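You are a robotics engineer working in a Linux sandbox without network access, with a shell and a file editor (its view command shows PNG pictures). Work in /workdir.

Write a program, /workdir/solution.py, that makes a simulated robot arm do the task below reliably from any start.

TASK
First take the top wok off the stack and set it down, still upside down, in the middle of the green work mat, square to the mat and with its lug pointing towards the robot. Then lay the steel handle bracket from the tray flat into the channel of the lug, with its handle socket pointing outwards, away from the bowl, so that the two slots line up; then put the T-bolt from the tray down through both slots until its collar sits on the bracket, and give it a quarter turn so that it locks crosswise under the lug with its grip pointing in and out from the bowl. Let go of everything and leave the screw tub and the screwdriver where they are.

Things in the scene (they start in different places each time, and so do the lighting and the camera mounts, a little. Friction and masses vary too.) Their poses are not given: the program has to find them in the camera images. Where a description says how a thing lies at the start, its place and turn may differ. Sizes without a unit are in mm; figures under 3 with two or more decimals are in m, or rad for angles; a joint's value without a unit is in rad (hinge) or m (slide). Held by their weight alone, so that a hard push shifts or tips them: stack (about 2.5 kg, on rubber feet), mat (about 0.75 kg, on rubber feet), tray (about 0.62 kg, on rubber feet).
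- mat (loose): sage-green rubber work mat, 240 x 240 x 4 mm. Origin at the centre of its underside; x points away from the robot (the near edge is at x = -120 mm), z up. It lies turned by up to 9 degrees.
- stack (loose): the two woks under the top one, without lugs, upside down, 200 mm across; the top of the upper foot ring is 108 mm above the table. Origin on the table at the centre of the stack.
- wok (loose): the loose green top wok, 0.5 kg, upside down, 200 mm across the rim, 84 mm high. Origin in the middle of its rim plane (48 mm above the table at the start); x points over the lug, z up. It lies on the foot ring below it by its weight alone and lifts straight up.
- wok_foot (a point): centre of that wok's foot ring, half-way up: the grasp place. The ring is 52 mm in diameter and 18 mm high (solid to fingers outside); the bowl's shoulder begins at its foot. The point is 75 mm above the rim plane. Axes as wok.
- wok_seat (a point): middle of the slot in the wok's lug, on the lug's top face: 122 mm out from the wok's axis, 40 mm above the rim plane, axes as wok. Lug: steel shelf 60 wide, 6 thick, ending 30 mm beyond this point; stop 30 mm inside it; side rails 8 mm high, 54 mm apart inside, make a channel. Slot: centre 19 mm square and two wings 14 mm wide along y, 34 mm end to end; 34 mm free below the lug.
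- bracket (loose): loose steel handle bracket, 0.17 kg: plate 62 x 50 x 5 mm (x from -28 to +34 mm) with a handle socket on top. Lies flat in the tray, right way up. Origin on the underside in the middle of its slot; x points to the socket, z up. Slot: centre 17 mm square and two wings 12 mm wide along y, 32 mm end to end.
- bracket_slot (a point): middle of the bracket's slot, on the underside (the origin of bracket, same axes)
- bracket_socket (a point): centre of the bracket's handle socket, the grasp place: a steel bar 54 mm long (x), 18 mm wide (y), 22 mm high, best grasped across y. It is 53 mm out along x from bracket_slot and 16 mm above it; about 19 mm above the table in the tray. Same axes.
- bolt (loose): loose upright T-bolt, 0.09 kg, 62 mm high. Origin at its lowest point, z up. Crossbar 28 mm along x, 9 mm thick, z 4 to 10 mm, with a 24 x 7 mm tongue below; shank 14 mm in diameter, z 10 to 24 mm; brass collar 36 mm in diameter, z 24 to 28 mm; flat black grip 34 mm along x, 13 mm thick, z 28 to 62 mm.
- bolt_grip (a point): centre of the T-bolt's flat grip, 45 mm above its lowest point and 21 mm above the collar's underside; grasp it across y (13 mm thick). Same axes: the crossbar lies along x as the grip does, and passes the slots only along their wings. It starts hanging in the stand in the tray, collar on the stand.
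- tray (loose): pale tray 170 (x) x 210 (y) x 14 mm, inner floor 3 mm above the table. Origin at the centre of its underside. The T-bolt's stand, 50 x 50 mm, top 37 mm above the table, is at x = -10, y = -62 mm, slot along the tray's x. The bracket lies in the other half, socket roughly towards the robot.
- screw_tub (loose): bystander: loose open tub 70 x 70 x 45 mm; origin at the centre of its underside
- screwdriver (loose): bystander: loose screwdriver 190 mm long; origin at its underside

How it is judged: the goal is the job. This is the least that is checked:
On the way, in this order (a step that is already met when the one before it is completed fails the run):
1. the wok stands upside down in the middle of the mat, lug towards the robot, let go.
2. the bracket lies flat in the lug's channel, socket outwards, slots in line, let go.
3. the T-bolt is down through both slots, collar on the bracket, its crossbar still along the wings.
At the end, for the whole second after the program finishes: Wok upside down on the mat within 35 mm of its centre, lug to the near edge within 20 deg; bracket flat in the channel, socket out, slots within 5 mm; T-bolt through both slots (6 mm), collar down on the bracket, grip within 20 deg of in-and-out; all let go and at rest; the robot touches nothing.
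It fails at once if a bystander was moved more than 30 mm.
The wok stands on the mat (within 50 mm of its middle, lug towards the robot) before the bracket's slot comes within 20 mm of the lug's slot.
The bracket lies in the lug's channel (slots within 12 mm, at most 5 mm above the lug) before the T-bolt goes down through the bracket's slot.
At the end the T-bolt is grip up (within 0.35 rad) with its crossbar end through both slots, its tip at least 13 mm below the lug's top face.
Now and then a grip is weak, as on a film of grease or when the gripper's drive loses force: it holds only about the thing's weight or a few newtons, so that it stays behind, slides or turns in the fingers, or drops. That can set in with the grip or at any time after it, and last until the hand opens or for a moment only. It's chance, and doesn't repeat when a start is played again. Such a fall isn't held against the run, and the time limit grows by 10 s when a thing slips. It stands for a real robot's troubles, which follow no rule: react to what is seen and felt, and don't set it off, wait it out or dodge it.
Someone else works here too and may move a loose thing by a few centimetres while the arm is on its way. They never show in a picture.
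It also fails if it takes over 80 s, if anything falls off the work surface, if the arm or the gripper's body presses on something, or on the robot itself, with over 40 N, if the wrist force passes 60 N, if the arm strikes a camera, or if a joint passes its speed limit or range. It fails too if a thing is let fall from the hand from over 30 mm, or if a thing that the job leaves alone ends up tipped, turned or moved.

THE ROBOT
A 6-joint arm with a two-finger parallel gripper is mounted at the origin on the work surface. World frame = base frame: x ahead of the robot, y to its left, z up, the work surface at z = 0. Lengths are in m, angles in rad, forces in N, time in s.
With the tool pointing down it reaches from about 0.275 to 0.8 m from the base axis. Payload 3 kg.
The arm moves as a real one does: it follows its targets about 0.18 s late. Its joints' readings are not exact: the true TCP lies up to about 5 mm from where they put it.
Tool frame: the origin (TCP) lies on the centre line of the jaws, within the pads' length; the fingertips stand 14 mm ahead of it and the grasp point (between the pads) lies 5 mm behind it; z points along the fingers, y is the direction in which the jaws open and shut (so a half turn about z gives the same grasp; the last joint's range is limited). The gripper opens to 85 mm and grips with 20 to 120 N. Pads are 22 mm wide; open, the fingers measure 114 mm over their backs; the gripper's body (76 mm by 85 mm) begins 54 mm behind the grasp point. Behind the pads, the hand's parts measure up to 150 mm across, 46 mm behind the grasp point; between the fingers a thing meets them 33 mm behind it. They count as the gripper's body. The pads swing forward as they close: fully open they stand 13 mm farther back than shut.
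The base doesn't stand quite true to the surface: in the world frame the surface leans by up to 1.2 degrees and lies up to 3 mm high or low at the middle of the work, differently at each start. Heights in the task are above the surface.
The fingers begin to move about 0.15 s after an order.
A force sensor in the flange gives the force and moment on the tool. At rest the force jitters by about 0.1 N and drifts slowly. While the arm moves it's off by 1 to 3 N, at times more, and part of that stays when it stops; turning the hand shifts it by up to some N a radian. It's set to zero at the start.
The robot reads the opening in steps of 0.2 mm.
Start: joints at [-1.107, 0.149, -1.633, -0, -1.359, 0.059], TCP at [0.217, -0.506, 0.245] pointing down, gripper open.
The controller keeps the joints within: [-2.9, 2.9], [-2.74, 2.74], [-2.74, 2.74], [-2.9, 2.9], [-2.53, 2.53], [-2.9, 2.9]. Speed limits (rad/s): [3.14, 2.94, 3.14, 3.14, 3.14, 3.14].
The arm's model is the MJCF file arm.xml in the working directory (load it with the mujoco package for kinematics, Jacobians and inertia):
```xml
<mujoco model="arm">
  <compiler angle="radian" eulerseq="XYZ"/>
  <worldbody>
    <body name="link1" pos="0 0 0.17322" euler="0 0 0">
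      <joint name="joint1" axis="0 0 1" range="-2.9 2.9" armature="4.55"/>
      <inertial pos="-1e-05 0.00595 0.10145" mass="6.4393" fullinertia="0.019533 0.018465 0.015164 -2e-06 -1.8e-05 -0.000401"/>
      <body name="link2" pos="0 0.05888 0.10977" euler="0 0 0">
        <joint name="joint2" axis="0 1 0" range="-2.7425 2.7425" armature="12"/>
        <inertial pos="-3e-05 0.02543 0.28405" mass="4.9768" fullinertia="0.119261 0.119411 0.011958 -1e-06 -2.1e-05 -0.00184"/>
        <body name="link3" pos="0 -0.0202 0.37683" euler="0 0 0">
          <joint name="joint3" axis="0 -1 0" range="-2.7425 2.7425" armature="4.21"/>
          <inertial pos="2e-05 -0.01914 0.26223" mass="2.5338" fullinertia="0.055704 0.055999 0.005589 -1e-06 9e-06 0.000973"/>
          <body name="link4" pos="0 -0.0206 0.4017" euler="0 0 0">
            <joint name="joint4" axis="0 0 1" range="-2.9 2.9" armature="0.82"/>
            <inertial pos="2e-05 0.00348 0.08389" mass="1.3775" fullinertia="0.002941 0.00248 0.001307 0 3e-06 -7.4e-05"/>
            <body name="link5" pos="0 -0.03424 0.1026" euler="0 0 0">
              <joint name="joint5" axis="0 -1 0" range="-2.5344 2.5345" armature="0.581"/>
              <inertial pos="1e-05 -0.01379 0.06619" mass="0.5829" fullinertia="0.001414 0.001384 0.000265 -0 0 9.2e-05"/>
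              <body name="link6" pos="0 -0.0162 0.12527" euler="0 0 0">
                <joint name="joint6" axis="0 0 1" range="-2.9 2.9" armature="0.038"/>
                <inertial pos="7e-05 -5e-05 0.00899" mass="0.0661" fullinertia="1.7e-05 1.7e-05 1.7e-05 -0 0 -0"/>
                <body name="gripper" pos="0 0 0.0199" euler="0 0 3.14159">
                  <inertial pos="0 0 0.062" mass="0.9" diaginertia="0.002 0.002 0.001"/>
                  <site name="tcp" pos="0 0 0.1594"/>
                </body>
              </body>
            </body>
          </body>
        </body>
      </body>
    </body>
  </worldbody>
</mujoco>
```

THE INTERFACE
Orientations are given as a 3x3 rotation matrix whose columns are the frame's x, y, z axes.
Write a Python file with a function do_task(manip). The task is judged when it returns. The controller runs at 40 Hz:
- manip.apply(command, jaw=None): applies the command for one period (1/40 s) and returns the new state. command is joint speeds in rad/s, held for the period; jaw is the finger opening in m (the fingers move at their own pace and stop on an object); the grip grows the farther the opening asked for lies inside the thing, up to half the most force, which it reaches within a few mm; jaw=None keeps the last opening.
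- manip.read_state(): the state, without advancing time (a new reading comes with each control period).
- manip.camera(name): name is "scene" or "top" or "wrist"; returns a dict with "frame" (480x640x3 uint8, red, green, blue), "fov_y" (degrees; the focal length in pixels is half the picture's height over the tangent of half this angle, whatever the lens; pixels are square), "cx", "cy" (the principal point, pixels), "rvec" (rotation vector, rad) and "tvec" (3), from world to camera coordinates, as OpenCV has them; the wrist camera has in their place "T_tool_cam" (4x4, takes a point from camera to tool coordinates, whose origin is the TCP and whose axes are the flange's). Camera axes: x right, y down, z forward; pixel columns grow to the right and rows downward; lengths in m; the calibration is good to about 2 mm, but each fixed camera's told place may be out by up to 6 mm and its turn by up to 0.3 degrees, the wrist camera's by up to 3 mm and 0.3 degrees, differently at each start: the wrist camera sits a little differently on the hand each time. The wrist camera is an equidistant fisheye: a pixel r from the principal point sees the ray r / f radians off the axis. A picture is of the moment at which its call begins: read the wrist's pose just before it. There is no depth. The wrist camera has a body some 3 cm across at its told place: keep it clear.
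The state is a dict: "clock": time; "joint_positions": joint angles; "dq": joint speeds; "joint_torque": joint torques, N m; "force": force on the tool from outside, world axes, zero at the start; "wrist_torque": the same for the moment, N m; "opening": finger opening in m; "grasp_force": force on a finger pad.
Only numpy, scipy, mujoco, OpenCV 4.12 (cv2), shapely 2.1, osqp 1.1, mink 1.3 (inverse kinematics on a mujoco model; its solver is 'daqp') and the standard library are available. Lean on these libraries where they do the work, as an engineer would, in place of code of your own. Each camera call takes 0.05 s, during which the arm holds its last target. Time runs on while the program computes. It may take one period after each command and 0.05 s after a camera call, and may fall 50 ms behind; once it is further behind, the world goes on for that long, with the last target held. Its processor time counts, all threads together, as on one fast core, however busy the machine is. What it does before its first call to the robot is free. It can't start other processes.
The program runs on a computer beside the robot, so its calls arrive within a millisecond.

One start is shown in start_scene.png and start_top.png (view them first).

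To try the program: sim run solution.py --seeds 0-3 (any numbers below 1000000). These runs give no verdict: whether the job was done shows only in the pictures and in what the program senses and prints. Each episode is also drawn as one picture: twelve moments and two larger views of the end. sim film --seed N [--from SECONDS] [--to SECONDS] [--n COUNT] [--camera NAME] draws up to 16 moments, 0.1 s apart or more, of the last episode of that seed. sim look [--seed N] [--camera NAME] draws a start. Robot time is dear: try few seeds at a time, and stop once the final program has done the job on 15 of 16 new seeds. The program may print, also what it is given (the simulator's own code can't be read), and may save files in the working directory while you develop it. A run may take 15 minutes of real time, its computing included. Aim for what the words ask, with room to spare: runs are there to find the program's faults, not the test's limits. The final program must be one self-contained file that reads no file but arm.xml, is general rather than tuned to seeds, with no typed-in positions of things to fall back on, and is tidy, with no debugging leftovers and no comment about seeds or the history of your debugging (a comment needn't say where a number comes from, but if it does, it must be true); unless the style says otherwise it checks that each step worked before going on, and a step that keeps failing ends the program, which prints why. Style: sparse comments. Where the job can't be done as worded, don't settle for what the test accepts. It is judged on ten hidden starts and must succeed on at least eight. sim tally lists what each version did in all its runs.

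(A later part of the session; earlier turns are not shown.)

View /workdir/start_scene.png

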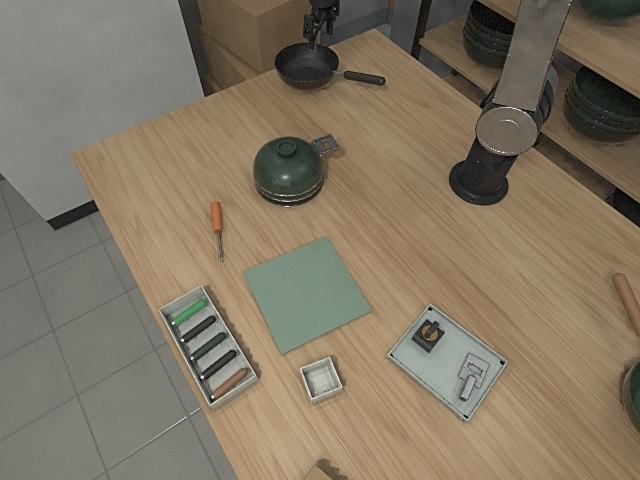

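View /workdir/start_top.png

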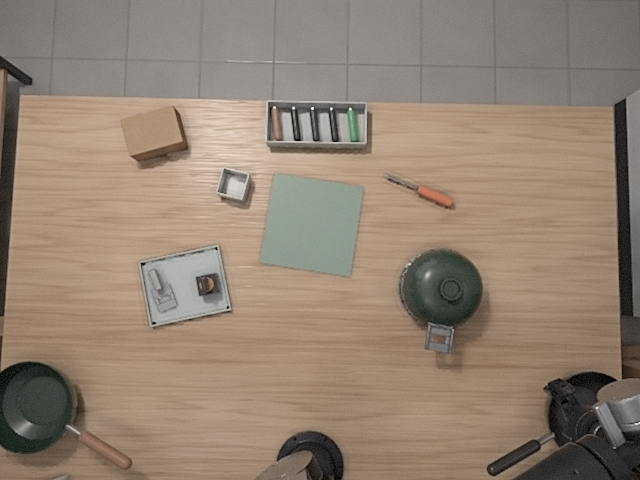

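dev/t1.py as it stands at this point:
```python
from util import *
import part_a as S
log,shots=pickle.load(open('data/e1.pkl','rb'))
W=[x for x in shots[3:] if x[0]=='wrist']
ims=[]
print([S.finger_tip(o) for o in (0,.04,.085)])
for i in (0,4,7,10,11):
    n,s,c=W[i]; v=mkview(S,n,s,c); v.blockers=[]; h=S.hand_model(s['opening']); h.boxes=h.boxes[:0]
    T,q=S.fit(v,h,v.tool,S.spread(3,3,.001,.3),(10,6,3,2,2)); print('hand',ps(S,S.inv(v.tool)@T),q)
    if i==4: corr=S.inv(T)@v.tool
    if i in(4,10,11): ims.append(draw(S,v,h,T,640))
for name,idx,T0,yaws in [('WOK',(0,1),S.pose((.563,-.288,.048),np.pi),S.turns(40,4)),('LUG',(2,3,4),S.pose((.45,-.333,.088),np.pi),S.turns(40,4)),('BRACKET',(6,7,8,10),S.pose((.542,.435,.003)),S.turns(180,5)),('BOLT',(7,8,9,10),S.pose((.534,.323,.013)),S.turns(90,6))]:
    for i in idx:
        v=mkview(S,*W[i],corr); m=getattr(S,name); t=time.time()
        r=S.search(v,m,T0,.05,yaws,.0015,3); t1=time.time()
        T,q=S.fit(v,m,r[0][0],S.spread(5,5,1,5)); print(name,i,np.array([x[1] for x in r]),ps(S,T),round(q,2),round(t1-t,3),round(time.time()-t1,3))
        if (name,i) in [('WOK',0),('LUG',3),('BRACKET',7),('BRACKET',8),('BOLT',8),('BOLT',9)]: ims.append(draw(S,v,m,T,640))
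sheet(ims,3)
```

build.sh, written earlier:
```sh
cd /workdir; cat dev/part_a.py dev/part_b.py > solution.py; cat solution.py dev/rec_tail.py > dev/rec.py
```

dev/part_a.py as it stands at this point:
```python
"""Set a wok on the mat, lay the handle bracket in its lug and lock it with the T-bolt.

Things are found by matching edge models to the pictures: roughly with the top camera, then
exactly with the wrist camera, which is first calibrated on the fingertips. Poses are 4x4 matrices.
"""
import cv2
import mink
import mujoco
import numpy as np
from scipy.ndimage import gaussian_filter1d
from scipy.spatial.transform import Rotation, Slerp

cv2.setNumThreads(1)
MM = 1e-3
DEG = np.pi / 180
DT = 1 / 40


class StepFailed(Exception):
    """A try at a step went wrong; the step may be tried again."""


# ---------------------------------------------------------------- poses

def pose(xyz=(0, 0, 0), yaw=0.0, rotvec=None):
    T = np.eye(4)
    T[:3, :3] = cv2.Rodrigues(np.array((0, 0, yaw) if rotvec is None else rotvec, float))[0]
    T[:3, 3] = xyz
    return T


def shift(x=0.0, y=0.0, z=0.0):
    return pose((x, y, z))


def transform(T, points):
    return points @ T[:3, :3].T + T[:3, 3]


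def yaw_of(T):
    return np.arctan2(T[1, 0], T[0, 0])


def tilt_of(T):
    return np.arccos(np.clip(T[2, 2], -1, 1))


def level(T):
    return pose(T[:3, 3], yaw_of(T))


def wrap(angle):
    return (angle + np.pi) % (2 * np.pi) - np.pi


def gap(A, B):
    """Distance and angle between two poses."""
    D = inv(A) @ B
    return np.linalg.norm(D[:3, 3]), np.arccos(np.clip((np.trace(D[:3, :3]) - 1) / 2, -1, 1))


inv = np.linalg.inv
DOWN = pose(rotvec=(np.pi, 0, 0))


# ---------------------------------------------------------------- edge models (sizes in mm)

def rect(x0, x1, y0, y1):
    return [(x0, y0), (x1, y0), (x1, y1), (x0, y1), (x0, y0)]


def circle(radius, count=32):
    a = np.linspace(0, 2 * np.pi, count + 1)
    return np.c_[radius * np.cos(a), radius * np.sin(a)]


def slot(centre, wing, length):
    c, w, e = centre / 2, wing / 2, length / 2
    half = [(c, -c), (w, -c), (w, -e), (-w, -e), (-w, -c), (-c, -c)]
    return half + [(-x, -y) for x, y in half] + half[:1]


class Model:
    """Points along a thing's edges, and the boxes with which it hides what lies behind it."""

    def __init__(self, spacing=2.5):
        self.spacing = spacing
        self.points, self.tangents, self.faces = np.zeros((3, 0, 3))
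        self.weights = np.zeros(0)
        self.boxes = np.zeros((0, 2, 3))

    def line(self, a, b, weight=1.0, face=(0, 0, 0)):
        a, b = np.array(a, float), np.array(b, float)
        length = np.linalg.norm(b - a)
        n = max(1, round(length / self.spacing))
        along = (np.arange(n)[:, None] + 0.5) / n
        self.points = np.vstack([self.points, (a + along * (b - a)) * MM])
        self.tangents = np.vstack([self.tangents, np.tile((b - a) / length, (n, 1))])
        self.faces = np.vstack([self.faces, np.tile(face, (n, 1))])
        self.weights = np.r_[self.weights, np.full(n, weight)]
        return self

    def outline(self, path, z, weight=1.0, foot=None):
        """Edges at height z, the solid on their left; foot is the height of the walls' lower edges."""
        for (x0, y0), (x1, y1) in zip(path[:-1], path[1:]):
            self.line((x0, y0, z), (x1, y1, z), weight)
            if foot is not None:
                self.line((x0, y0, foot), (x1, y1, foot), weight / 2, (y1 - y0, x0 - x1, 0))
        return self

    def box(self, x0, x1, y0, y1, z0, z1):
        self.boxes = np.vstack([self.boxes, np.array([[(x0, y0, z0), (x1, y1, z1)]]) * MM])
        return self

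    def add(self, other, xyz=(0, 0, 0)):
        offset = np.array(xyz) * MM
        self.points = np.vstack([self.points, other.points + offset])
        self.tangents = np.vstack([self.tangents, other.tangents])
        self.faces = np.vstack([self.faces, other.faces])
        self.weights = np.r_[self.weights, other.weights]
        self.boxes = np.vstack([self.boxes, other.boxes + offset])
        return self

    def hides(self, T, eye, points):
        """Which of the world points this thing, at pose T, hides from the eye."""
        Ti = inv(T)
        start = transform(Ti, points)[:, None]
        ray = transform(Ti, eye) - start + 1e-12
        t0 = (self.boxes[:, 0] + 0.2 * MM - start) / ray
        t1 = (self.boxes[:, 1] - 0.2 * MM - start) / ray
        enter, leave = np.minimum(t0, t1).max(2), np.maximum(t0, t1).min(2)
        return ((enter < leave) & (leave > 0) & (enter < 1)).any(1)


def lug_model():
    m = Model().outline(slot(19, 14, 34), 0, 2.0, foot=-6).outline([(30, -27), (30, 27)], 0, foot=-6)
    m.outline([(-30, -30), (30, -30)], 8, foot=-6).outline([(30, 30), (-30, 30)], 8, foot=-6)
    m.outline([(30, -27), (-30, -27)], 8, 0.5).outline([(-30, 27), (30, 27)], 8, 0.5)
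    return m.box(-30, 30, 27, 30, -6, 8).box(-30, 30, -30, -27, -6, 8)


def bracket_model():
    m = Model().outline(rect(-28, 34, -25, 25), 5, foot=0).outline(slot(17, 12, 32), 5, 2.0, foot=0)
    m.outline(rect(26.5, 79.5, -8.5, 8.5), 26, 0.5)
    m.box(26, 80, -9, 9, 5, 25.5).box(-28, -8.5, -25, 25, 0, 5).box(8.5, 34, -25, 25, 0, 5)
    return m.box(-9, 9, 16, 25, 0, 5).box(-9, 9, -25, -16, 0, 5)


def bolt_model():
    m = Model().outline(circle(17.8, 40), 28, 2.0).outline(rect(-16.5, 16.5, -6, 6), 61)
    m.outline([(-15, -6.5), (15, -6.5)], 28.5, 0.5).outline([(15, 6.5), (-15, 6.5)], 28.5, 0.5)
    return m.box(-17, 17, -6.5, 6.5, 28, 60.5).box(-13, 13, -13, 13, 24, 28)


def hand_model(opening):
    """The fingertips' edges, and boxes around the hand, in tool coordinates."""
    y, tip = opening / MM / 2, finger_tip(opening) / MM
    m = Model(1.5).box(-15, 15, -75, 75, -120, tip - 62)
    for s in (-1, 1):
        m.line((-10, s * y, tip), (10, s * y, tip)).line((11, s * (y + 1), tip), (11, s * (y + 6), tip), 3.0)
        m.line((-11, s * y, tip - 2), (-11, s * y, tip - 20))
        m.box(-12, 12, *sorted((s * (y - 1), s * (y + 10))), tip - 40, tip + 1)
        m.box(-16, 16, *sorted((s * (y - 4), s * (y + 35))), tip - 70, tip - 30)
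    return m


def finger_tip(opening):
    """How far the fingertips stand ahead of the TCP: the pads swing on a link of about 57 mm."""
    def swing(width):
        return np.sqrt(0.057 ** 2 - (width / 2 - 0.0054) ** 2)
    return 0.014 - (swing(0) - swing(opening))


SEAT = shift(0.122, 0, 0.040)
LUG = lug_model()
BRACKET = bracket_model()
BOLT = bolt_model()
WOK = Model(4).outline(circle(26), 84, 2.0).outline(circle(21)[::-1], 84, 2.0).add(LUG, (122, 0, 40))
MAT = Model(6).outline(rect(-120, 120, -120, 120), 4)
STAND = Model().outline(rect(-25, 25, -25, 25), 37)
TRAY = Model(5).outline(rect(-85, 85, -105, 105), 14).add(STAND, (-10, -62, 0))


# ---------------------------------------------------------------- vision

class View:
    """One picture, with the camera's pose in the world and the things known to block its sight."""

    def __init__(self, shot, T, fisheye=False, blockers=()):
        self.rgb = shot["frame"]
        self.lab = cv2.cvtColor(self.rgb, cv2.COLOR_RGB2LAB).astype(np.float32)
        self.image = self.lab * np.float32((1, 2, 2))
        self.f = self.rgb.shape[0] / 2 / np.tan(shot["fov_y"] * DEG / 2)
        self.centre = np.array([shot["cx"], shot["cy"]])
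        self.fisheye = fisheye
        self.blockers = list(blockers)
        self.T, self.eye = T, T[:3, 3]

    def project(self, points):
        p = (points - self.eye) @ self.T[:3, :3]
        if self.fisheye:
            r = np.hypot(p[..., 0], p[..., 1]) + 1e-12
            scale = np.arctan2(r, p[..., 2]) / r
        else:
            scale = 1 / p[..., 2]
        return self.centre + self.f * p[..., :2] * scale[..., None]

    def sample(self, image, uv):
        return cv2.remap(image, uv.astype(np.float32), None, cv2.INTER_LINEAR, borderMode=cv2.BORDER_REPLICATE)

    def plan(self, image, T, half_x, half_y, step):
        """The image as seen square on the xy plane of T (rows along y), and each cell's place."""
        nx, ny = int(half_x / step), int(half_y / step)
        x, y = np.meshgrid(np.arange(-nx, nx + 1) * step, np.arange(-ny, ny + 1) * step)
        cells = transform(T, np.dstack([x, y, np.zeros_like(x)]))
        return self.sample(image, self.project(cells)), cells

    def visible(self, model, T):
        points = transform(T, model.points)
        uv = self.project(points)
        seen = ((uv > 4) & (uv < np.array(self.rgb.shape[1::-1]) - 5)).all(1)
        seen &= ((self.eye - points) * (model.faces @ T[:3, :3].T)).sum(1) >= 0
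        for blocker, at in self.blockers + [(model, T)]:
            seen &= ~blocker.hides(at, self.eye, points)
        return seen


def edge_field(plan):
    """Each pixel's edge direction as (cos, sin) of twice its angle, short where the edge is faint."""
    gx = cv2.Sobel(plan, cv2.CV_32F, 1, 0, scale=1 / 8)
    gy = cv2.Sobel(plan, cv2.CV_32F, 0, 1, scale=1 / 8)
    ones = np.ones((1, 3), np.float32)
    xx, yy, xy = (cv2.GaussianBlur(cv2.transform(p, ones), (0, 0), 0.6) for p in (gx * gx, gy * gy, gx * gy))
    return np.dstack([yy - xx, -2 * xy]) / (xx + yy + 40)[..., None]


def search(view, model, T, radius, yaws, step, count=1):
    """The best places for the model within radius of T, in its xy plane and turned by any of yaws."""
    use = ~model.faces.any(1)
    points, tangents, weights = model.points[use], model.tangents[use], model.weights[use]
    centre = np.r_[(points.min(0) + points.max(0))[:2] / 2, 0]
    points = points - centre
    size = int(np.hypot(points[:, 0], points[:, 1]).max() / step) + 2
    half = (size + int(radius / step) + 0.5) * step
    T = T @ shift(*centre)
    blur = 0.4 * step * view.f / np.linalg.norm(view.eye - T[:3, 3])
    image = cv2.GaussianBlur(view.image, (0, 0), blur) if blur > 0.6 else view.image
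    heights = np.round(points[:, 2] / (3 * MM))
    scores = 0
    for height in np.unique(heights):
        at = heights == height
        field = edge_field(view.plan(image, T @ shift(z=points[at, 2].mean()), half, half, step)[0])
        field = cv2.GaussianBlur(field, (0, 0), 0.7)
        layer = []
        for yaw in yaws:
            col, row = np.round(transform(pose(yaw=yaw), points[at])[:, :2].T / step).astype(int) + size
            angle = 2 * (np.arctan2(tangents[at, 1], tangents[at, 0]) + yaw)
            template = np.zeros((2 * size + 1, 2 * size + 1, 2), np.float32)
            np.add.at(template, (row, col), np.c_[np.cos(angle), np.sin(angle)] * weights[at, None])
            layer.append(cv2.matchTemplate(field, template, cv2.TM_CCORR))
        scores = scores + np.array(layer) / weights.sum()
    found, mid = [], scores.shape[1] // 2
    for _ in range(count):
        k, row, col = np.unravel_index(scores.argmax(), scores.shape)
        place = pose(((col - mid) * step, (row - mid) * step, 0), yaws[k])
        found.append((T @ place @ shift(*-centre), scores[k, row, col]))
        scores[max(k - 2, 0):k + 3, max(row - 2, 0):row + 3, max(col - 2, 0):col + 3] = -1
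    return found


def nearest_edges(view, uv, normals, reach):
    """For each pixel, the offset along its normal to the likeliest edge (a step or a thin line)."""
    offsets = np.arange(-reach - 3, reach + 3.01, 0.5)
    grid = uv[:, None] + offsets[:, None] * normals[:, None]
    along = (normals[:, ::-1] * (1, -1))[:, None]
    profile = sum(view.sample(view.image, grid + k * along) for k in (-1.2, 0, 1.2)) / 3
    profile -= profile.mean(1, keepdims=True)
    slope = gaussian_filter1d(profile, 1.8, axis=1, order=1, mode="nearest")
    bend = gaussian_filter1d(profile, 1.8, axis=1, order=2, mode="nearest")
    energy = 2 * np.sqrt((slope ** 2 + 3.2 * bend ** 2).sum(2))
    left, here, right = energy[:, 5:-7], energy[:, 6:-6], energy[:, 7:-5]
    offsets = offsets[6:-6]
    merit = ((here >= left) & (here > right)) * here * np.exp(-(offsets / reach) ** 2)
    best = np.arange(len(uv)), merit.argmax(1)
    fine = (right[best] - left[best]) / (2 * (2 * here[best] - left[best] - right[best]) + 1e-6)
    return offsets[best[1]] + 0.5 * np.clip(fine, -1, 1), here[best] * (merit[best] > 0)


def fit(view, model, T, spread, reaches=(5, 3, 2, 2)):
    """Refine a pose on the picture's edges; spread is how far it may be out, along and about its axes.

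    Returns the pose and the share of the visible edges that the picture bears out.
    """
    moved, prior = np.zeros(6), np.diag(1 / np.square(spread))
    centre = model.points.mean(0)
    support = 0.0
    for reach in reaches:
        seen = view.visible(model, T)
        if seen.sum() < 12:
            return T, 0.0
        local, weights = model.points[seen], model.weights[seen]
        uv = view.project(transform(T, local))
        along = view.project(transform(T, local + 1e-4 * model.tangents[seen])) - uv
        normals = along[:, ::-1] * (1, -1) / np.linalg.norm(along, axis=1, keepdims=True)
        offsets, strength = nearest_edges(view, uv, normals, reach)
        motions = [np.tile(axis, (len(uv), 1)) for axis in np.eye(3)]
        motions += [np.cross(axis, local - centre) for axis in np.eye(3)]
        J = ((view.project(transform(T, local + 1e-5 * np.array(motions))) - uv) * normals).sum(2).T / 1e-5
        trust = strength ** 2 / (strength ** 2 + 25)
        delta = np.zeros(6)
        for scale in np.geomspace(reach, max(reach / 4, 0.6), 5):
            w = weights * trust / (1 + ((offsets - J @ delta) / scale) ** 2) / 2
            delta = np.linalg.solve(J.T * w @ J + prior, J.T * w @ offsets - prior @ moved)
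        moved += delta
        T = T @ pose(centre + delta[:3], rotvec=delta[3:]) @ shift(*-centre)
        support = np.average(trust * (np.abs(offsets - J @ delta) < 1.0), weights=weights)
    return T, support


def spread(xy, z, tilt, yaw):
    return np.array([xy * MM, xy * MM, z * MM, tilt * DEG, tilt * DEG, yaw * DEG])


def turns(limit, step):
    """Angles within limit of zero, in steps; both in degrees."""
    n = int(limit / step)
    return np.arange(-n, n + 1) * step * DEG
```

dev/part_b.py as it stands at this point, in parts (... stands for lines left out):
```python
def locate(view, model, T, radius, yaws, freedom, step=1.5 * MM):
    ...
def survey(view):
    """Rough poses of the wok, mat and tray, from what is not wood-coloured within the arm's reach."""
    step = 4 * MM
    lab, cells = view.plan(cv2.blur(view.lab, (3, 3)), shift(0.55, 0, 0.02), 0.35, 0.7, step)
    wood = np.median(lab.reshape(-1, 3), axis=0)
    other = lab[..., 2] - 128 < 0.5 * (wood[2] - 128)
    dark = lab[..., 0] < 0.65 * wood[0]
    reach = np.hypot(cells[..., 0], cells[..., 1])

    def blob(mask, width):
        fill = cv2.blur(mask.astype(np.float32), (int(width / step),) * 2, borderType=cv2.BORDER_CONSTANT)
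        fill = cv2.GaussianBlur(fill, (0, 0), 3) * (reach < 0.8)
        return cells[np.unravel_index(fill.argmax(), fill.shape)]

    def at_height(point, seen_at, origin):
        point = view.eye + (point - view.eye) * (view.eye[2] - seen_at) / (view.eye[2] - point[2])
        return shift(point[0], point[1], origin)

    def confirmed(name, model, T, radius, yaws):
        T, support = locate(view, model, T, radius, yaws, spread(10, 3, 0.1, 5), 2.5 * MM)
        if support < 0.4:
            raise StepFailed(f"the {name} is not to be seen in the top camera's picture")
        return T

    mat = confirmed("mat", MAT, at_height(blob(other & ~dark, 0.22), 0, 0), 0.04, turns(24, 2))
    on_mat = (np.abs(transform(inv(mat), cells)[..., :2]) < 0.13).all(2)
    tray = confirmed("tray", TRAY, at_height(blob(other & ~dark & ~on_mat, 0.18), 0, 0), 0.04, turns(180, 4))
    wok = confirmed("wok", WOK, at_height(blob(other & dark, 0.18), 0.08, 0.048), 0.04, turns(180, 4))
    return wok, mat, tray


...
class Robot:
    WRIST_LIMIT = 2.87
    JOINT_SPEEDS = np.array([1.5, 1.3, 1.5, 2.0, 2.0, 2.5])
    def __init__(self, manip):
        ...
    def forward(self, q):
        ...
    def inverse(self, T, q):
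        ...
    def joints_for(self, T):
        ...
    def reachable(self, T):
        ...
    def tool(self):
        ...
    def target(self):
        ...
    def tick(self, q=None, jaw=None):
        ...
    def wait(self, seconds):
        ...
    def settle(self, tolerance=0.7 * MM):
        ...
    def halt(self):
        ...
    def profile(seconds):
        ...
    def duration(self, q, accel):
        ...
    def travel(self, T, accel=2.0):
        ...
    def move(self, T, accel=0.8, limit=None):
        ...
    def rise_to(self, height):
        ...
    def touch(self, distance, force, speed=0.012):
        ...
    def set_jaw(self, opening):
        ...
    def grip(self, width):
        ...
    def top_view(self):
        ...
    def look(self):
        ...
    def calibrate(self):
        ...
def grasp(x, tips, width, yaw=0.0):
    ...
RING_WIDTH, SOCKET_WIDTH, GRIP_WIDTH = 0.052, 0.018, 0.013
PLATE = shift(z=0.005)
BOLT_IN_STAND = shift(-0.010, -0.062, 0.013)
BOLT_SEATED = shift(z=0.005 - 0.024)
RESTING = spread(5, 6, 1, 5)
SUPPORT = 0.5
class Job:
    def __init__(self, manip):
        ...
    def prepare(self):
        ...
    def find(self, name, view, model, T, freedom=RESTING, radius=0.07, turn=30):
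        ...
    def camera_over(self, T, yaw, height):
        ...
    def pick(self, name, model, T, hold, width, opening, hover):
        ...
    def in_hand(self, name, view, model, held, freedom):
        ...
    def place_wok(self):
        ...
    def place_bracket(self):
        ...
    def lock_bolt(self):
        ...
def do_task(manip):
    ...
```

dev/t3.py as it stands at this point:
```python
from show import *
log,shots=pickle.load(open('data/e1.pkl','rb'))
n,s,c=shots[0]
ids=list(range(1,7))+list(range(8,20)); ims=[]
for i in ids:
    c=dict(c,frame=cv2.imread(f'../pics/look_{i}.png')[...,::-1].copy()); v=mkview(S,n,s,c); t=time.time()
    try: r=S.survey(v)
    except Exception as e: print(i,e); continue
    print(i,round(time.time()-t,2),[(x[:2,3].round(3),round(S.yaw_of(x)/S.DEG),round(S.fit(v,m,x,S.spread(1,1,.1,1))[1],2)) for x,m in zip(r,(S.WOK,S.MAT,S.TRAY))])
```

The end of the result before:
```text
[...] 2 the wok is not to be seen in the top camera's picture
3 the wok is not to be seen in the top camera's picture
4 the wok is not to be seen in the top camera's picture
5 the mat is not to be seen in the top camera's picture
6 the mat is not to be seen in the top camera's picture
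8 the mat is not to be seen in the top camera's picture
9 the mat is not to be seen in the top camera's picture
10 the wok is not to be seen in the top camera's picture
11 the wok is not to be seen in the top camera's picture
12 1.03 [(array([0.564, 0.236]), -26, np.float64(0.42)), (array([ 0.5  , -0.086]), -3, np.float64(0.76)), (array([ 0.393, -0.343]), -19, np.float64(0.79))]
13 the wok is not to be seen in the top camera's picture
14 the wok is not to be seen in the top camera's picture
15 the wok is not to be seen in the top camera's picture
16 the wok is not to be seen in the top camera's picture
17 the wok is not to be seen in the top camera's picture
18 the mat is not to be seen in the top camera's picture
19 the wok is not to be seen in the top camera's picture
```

```bash
cd /workdir/dev; python - <<'E'
s=open('part_a.py').read()
s=s.replace('''MAT = Model(6)''','''FAR_WOK = Model(5).outline(circle(23.5), 84).outline(circle(97)[2:-2], 22)
FAR_WOK.outline([(95, -30), (152, -30), (152, 30), (95, 30)], 44, 3.0).outline(rect(114, 130, -17, 17), 40)
MAT = Model(6)''')
open('part_a.py','w').write(s)
s=open('part_b.py').read()
s=s.replace('confirmed("wok", WOK,','confirmed("wok", FAR_WOK,').replace("support < 0.4:\n            raise StepFailed(f\"the {name} is not to","support < 0.0:\n            raise StepFailed(f\"the {name} is not to")
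open('part_b.py','w').write(s)
s=open('t3.py').read().replace('S.WOK','S.FAR_WOK').replace('round(S.fit(v,m,x,S.spread(1,1,.1,1))[1],2)','float(round(S.fit(v,m,x,S.spread(1,1,.1,1))[1],2))')
s+='''    ims+=[draw(S,v,m,x,220) for x,m in zip(r,(S.FAR_WOK,S.MAT,S.TRAY))]
sheet(ims,9)
'''
open('t3.py','w').write(s)
E
sh build.sh; OMP_NUM_THREADS=1 python t3.py
```

View /workdir/m.png

```text
1 1.3 [(array([ 0.56 , -0.284]), 17, 0.51), (array([0.663, 0.077]), 8, 0.75), (array([0.529, 0.394]), 15, 0.89)]
2 1.03 [(array([0.579, 0.308]), -86, 0.51), (array([ 0.569, -0.064]), -5, 0.57), (array([ 0.417, -0.366]), -37, 0.74)]
3 1.2 [(array([ 0.522, -0.397]), 22, 0.42), (array([0.668, 0.032]), 4, 0.61), (array([0.538, 0.335]), 6, 0.75)]
4 1.04 [(array([0.522, 0.24 ]), -104, 0.47), (array([ 0.615, -0.08 ]), -2, 0.69), (array([ 0.546, -0.399]), -14, 0.82)]
5 1.05 [(array([ 0.542, -0.369]), 130, 0.47), (array([ 0.568, -0.088]), 2, 0.4), (array([0.432, 0.429]), -5, 0.73)]
6 1.0 [(array([0.466, 0.282]), -17, 0.44), (array([ 0.677, -0.015]), 2, 0.36), (array([ 0.414, -0.206]), 12, 0.8)]
8 1.07 [(array([ 0.543, -0.404]), 14, 0.43), (array([ 0.629, -0.01 ]), -11, 0.39), (array([0.61, 0.32]), 17, 0.8)]
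9 1.05 [(array([0.617, 0.261]), 4, 0.43), (array([0.653, 0.002]), -10, 0.36), (array([ 0.515, -0.237]), -10, 0.7)]
10 1.12 [(array([ 0.422, -0.354]), -94, 0.51), (array([0.574, 0.052]), 7, 0.74), (array([0.44 , 0.386]), 21, 0.8)]
11 1.2 [(array([0.605, 0.402]), -66, 0.44), (array([ 0.639, -0.076]), -3, 0.62), (array([ 0.535, -0.398]), -13, 0.74)]
12 1.3 [(array([0.563, 0.235]), -22, 0.5), (array([ 0.5  , -0.086]), -3, 0.76), (array([ 0.393, -0.343]), -19, 0.79)]
13 1.18 [(array([ 0.432, -0.385]), 75, 0.57), (array([0.565, 0.128]), -9, 0.73), (array([0.553, 0.444]), 14, 0.85)]
14 1.23 [(array([ 0.579, -0.257]), 129, 0.48), (array([0.685, 0.08 ]), 3, 0.59), (array([0.539, 0.37 ]), -26, 0.68)]
15 1.26 [(array([ 0.593, -0.244]), -157, 0.77), (array([0.639, 0.007]), 0, 0.45), (array([0.542, 0.349]), 3, 0.89)]
16 1.25 [(array([0.495, 0.31 ]), -19, 0.53), (array([ 0.631, -0.125]), 2, 0.71), (array([ 0.426, -0.39 ]), -20, 0.73)]
17 1.37 [(array([ 0.602, -0.315]), 85, 0.46), (array([0.569, 0.033]), -6, 0.72), (array([0.382, 0.353]), 24, 0.91)]
18 1.36 [(array([0.569, 0.292]), -74, 0.45), (array([ 0.527, -0.051]), 4, 0.31), (array([ 0.48 , -0.423]), 12, 0.82)]
19 1.42 [(array([ 0.418, -0.384]), -94, 0.5), (array([ 0.597, -0.104]), 5, 0.72), (array([0.443, 0.38 ]), 1, 0.84)]
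```

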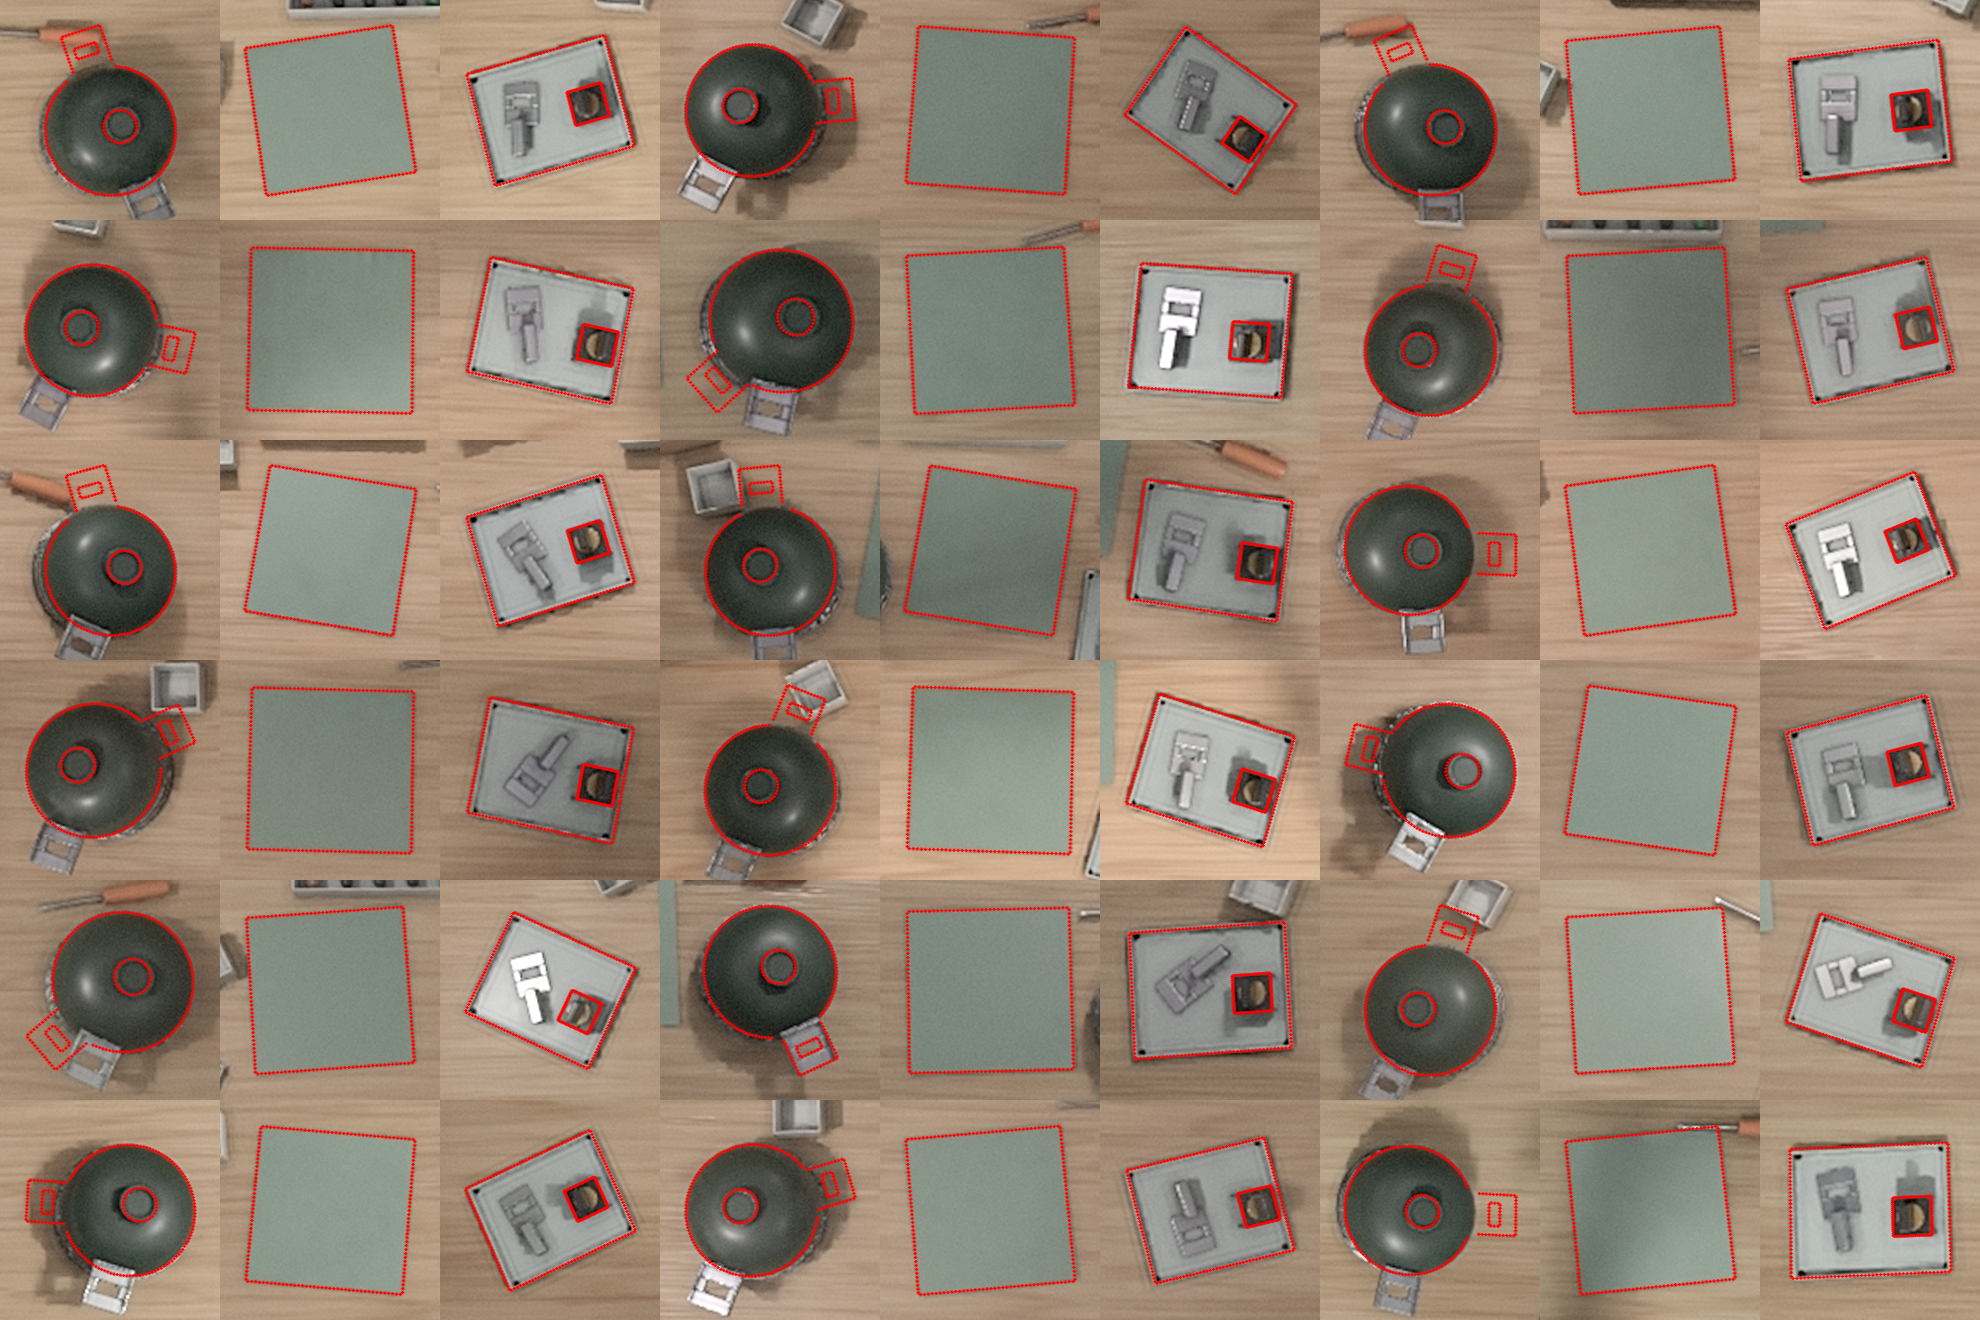

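```bash
cd /workdir/dev; python - <<'E'
s=open('part_a.py').read()
a=s.index('def search('); b=s.index('def nearest_edges')
s=s[:a]+'''def search(view, model, T, radius, yaws, step, count=1):
    """The best places for the model within radius of T, in its xy plane and turned by any of yaws."""
    use = ~model.faces.any(1)
    points, tangents, weights = model.points[use], model.tangents[use], model.weights[use]
    cells = np.round(np.array([transform(pose(yaw=yaw), points)[:, :2] for yaw in yaws]) / step).astype(int)
    low, high = cells.min((0, 1)), cells.max((0, 1))
    middle, size = (low + high) // 2, (high - low) // 2 + 1
    cells += size - middle
    half = (size + int(radius / step) + 0.5) * step
    blur = 0.4 * step * view.f / np.linalg.norm(view.eye - T[:3, 3])
    image = cv2.GaussianBlur(view.image, (0, 0), blur) if blur > 0.6 else view.image
    heights = np.round(points[:, 2] / (3 * MM))
    scores = 0
    for height in np.unique(heights):
        at = heights == height
        plan = view.plan(image, T @ shift(*middle * step, points[at, 2].mean()), *half, step)[0]
        field = cv2.GaussianBlur(edge_field(plan), (0, 0), 0.7)
        layer = []
        for yaw, cell in zip(yaws, cells[:, at]):
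            angle = 2 * (np.arctan2(tangents[at, 1], tangents[at, 0]) + yaw)
            template = np.zeros((2 * size[1] + 1, 2 * size[0] + 1, 2), np.float32)
            np.add.at(template, (cell[:, 1], cell[:, 0]), np.c_[np.cos(angle), np.sin(angle)] * weights[at, None])
            layer.append(cv2.matchTemplate(field, template, cv2.TM_CCORR))
        scores = scores + np.array(layer) / weights.sum()
    found, mid = [], scores.shape[1] // 2
    for _ in range(count):
        k, row, col = np.unravel_index(scores.argmax(), scores.shape)
        found.append((T @ pose(((col - mid) * step, (row - mid) * step, 0), yaws[k]), scores[k, row, col]))
        scores[max(k - 2, 0):k + 3, max(row - 2, 0):row + 3, max(col - 2, 0):col + 3] = -1
    return found


'''+s[b:]
s=s.replace('''        self.lab = cv2.cvtColor(self.rgb, cv2.COLOR_RGB2LAB).astype(np.float32)
        self.image = self.lab * np.float32((1, 2, 2))
''','''        self.image = cv2.transform(self.rgb.astype(np.float32), self.CHANNELS)
''').replace('''block its sight."""
''','''block its sight."""
    CHANNELS = np.float32([(0.3, 0.5, 0.2), (1.2, -1.2, 0), (0.5, 0.5, -1)])  # brightness, redness, yellowness
''')
open('part_a.py','w').write(s)
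s=open('part_b.py').read()
s=s.replace('''    lab, cells = view.plan(cv2.blur(view.lab, (3, 3))''','''    colours, cells = view.plan(cv2.blur(view.image, (3, 3))''').replace('np.median(lab.','np.median(colours.').replace("lab[..., 2] - 128 < 0.5 * (wood[2] - 128)","colours[..., 2] < 0.5 * wood[2]").replace("lab[..., 0]","colours[..., 0]")
s=s.replace("0.04, turns(180, 4))","0.03, turns(180, 5))").replace("spread(10, 3, 0.1, 5), 2.5 * MM","spread(10, 10, 0.1, 5), 3 * MM")
open('part_b.py','w').write(s)
E
sh build.sh; OMP_NUM_THREADS=1 python t3.py;  OMP_NUM_THREADS=1 python t1.py
```

```text
1 0.75 [(array([ 0.562, -0.282]), -157, 0.67), (array([0.663, 0.077]), 8, 0.85), (array([0.529, 0.395]), 15, 0.88)]
2 0.85 [(array([0.579, 0.308]), 152, 0.77), (array([ 0.568, -0.064]), -5, 0.82), (array([ 0.417, -0.368]), -37, 0.73)]
3 0.69 [(array([ 0.522, -0.395]), -179, 0.7), (array([0.666, 0.032]), 4, 0.85), (array([0.539, 0.341]), 6, 0.84)]
4 0.69 [(array([0.522, 0.243]), 149, 0.73), (array([ 0.616, -0.08 ]), -2, 0.82), (array([ 0.546, -0.4  ]), -14, 0.83)]
5 0.7 [(array([ 0.543, -0.369]), 166, 0.66), (array([ 0.568, -0.087]), 2, 0.78), (array([0.432, 0.431]), -5, 0.74)]
6 0.69 [(array([0.466, 0.278]), 157, 0.74), (array([ 0.674, -0.016]), 3, 0.76), (array([ 0.413, -0.207]), 12, 0.8)]
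8 0.68 [(array([ 0.543, -0.399]), 155, 0.73), (array([ 0.627, -0.009]), -11, 0.85), (array([0.61 , 0.322]), 17, 0.82)]
9 0.68 [(array([0.614, 0.258]), -175, 0.67), (array([0.646, 0.002]), -11, 0.81), (array([ 0.515, -0.238]), -10, 0.71)]
10 0.71 [(array([ 0.423, -0.354]), -175, 0.8), (array([0.574, 0.052]), 7, 0.85), (array([0.44 , 0.387]), 21, 0.82)]
11 0.7 [(array([0.606, 0.394]), 159, 0.71), (array([ 0.639, -0.076]), -3, 0.8), (array([ 0.534, -0.396]), -13, 0.75)]
12 0.68 [(array([0.564, 0.237]), 155, 0.72), (array([ 0.5  , -0.086]), -3, 0.87), (array([ 0.393, -0.344]), -19, 0.79)]
13 0.68 [(array([ 0.432, -0.39 ]), 150, 0.82), (array([0.565, 0.127]), -9, 0.84), (array([0.551, 0.439]), 14, 0.86)]
14 0.69 [(array([ 0.58 , -0.258]), 155, 0.72), (array([0.684, 0.08 ]), 3, 0.79), (array([0.54 , 0.372]), -26, 0.72)]
15 0.69 [(array([ 0.593, -0.243]), -157, 0.77), (array([0.638, 0.007]), 0, 0.8), (array([0.542, 0.348]), 3, 0.89)]
16 0.69 [(array([0.495, 0.31 ]), 152, 0.75), (array([ 0.63 , -0.125]), 2, 0.82), (array([ 0.425, -0.391]), -20, 0.73)]
17 0.69 [(array([ 0.604, -0.315]), 162, 0.74), (array([0.569, 0.033]), -6, 0.83), (array([0.382, 0.353]), 24, 0.92)]
18 0.68 [(array([0.569, 0.288]), 157, 0.69), (array([ 0.527, -0.051]), 5, 0.79), (array([ 0.48, -0.42]), 12, 0.85)]
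19 0.71 [(array([ 0.419, -0.383]), 166, 0.8), (array([ 0.596, -0.104]), 5, 0.8), (array([0.443, 0.384]), 1, 0.88)]
[np.float64(0.014), np.float64(0.012354823324499569), np.float64(0.0005297989541635465)]
hand [-2.6583 -1.8755 -1.7618] yaw 0.0 n [-0.  0.] 0.6392193804768955
hand [-2.654  -1.8678 -1.7202] yaw 0.0 n [-0.  0.] 0.6378246791222516
hand [-2.5898 -1.8586 -1.8167] yaw 0.0 n [-0.  0.] 0.558214388349477
hand [-2.1224 -1.8597 -3.219 ] yaw 0.0 n [-0.  0.] 0.9670442921273849
hand [-1.7735 -1.8761 -4.218 ] yaw 0.0 n [-0.  0.] 0.982655356035513
WOK 0 [0.6191 0.5191 0.462 ] [ 566.6285 -295.2847   43.9131] yaw -159.2 n [1.2089 0.5332] 0.75 0.201 0.009
WOK 1 [0.6118 0.4991 0.4806] [ 566.5831 -295.0489   44.5059] yaw -159.1 n [1.3121 0.3515] 0.83 0.203 0.008
LUG 2 [0.5765 0.3766 0.3403] [ 454.1185 -338.1977   87.1426] yaw -158.9 n [0.5106 0.0993] 0.83 0.065 0.008
LUG 3 [0.6077 0.3894 0.3664] [ 454.2505 -338.3007   87.038 ] yaw -159.0 n [0.7448 0.2612] 0.83 0.065 0.008
LUG 4 [0.5418 0.3499 0.3355] [ 453.9409 -337.9918   87.2319] yaw -159.0 n [0.2765 0.1978] 0.77 0.066 0.008
BRACKET 6 [0.4088 0.4055 0.2819] [543.3703 430.8848  -0.3882] yaw -177.8 n [-0.0645  0.6659] 0.74 0.324 0.008
BRACKET 7 [0.4349 0.4237 0.327 ] [543.4502 430.9328  -1.2979] yaw -176.8 n [ 0.0201 -0.657 ] 0.72 0.325 0.008
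BRACKET 8 [0.5025 0.5003 0.3629] [543.4728 431.4159  -1.2831] yaw -177.2 n [-0.0353 -0.497 ] 0.73 0.324 0.009
BRACKET 10 [0.4426 0.441  0.3208] [542.5796 432.4228  -1.521 ] yaw -177.0 n [-0.1042 -0.8185] 0.76 0.327 0.009
BOLT 7 [0.4225 0.3523 0.3406] [535.8691 323.4027   8.1407] yaw 16.2 n [0.7611 0.1455] 0.71 0.101 0.005
BOLT 8 [0.5172 0.4533 0.4348] [535.5928 324.9258   7.1883] yaw 14.5 n [0.9292 0.07  ] 0.74 0.098 0.005
BOLT 9 [0.4481 0.4228 0.3896] [535.2493 325.3384   7.3993] yaw 15.6 n [0.2529 0.7507] 0.78 0.1 0.005
BOLT 10 [0.5035 0.4663 0.4296] [535.1599 325.2776   6.9589] yaw 15.5 n [0.1378 0.6071] 0.79 0.098 0.005
```

```bash
cd /workdir; sed -i 's/support < 0.0:/support < 0.5:/' dev/part_b.py; sh dev/build.sh; sim run dev/rec.py --seeds 1
```

```text
seed 1: ran (48.31 s, 1.53 s of it while the program computed)
  peaks (forces smoothed over 0.04 s; joint_speed as a share of its limit): {'wrist_N': 50.7, 'joint_speed': 0.72}
  printed:
    prepare done at 0.7583
    wok on mat [ 0.009  0.    -0.005  1.   ] 0.014476759048777342
    place_wok done at 14.8083
    bracket at touch True [-0.641  0.026 -0.004]
    bracket in seat [-0.954  0.599  0.716] 0.5125372454580143
    place_bracket done at 29.9833
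    bolt at touch True [-0.002  0.671 -3.737]
    bolt final [-2.691 -1.039 -1.656] -179.93254896894766
    lock_bolt done at 46.9583
    rec 7045
seed 1 drawn, picture: /workdir/pics/film_2_1.png
1 run
```

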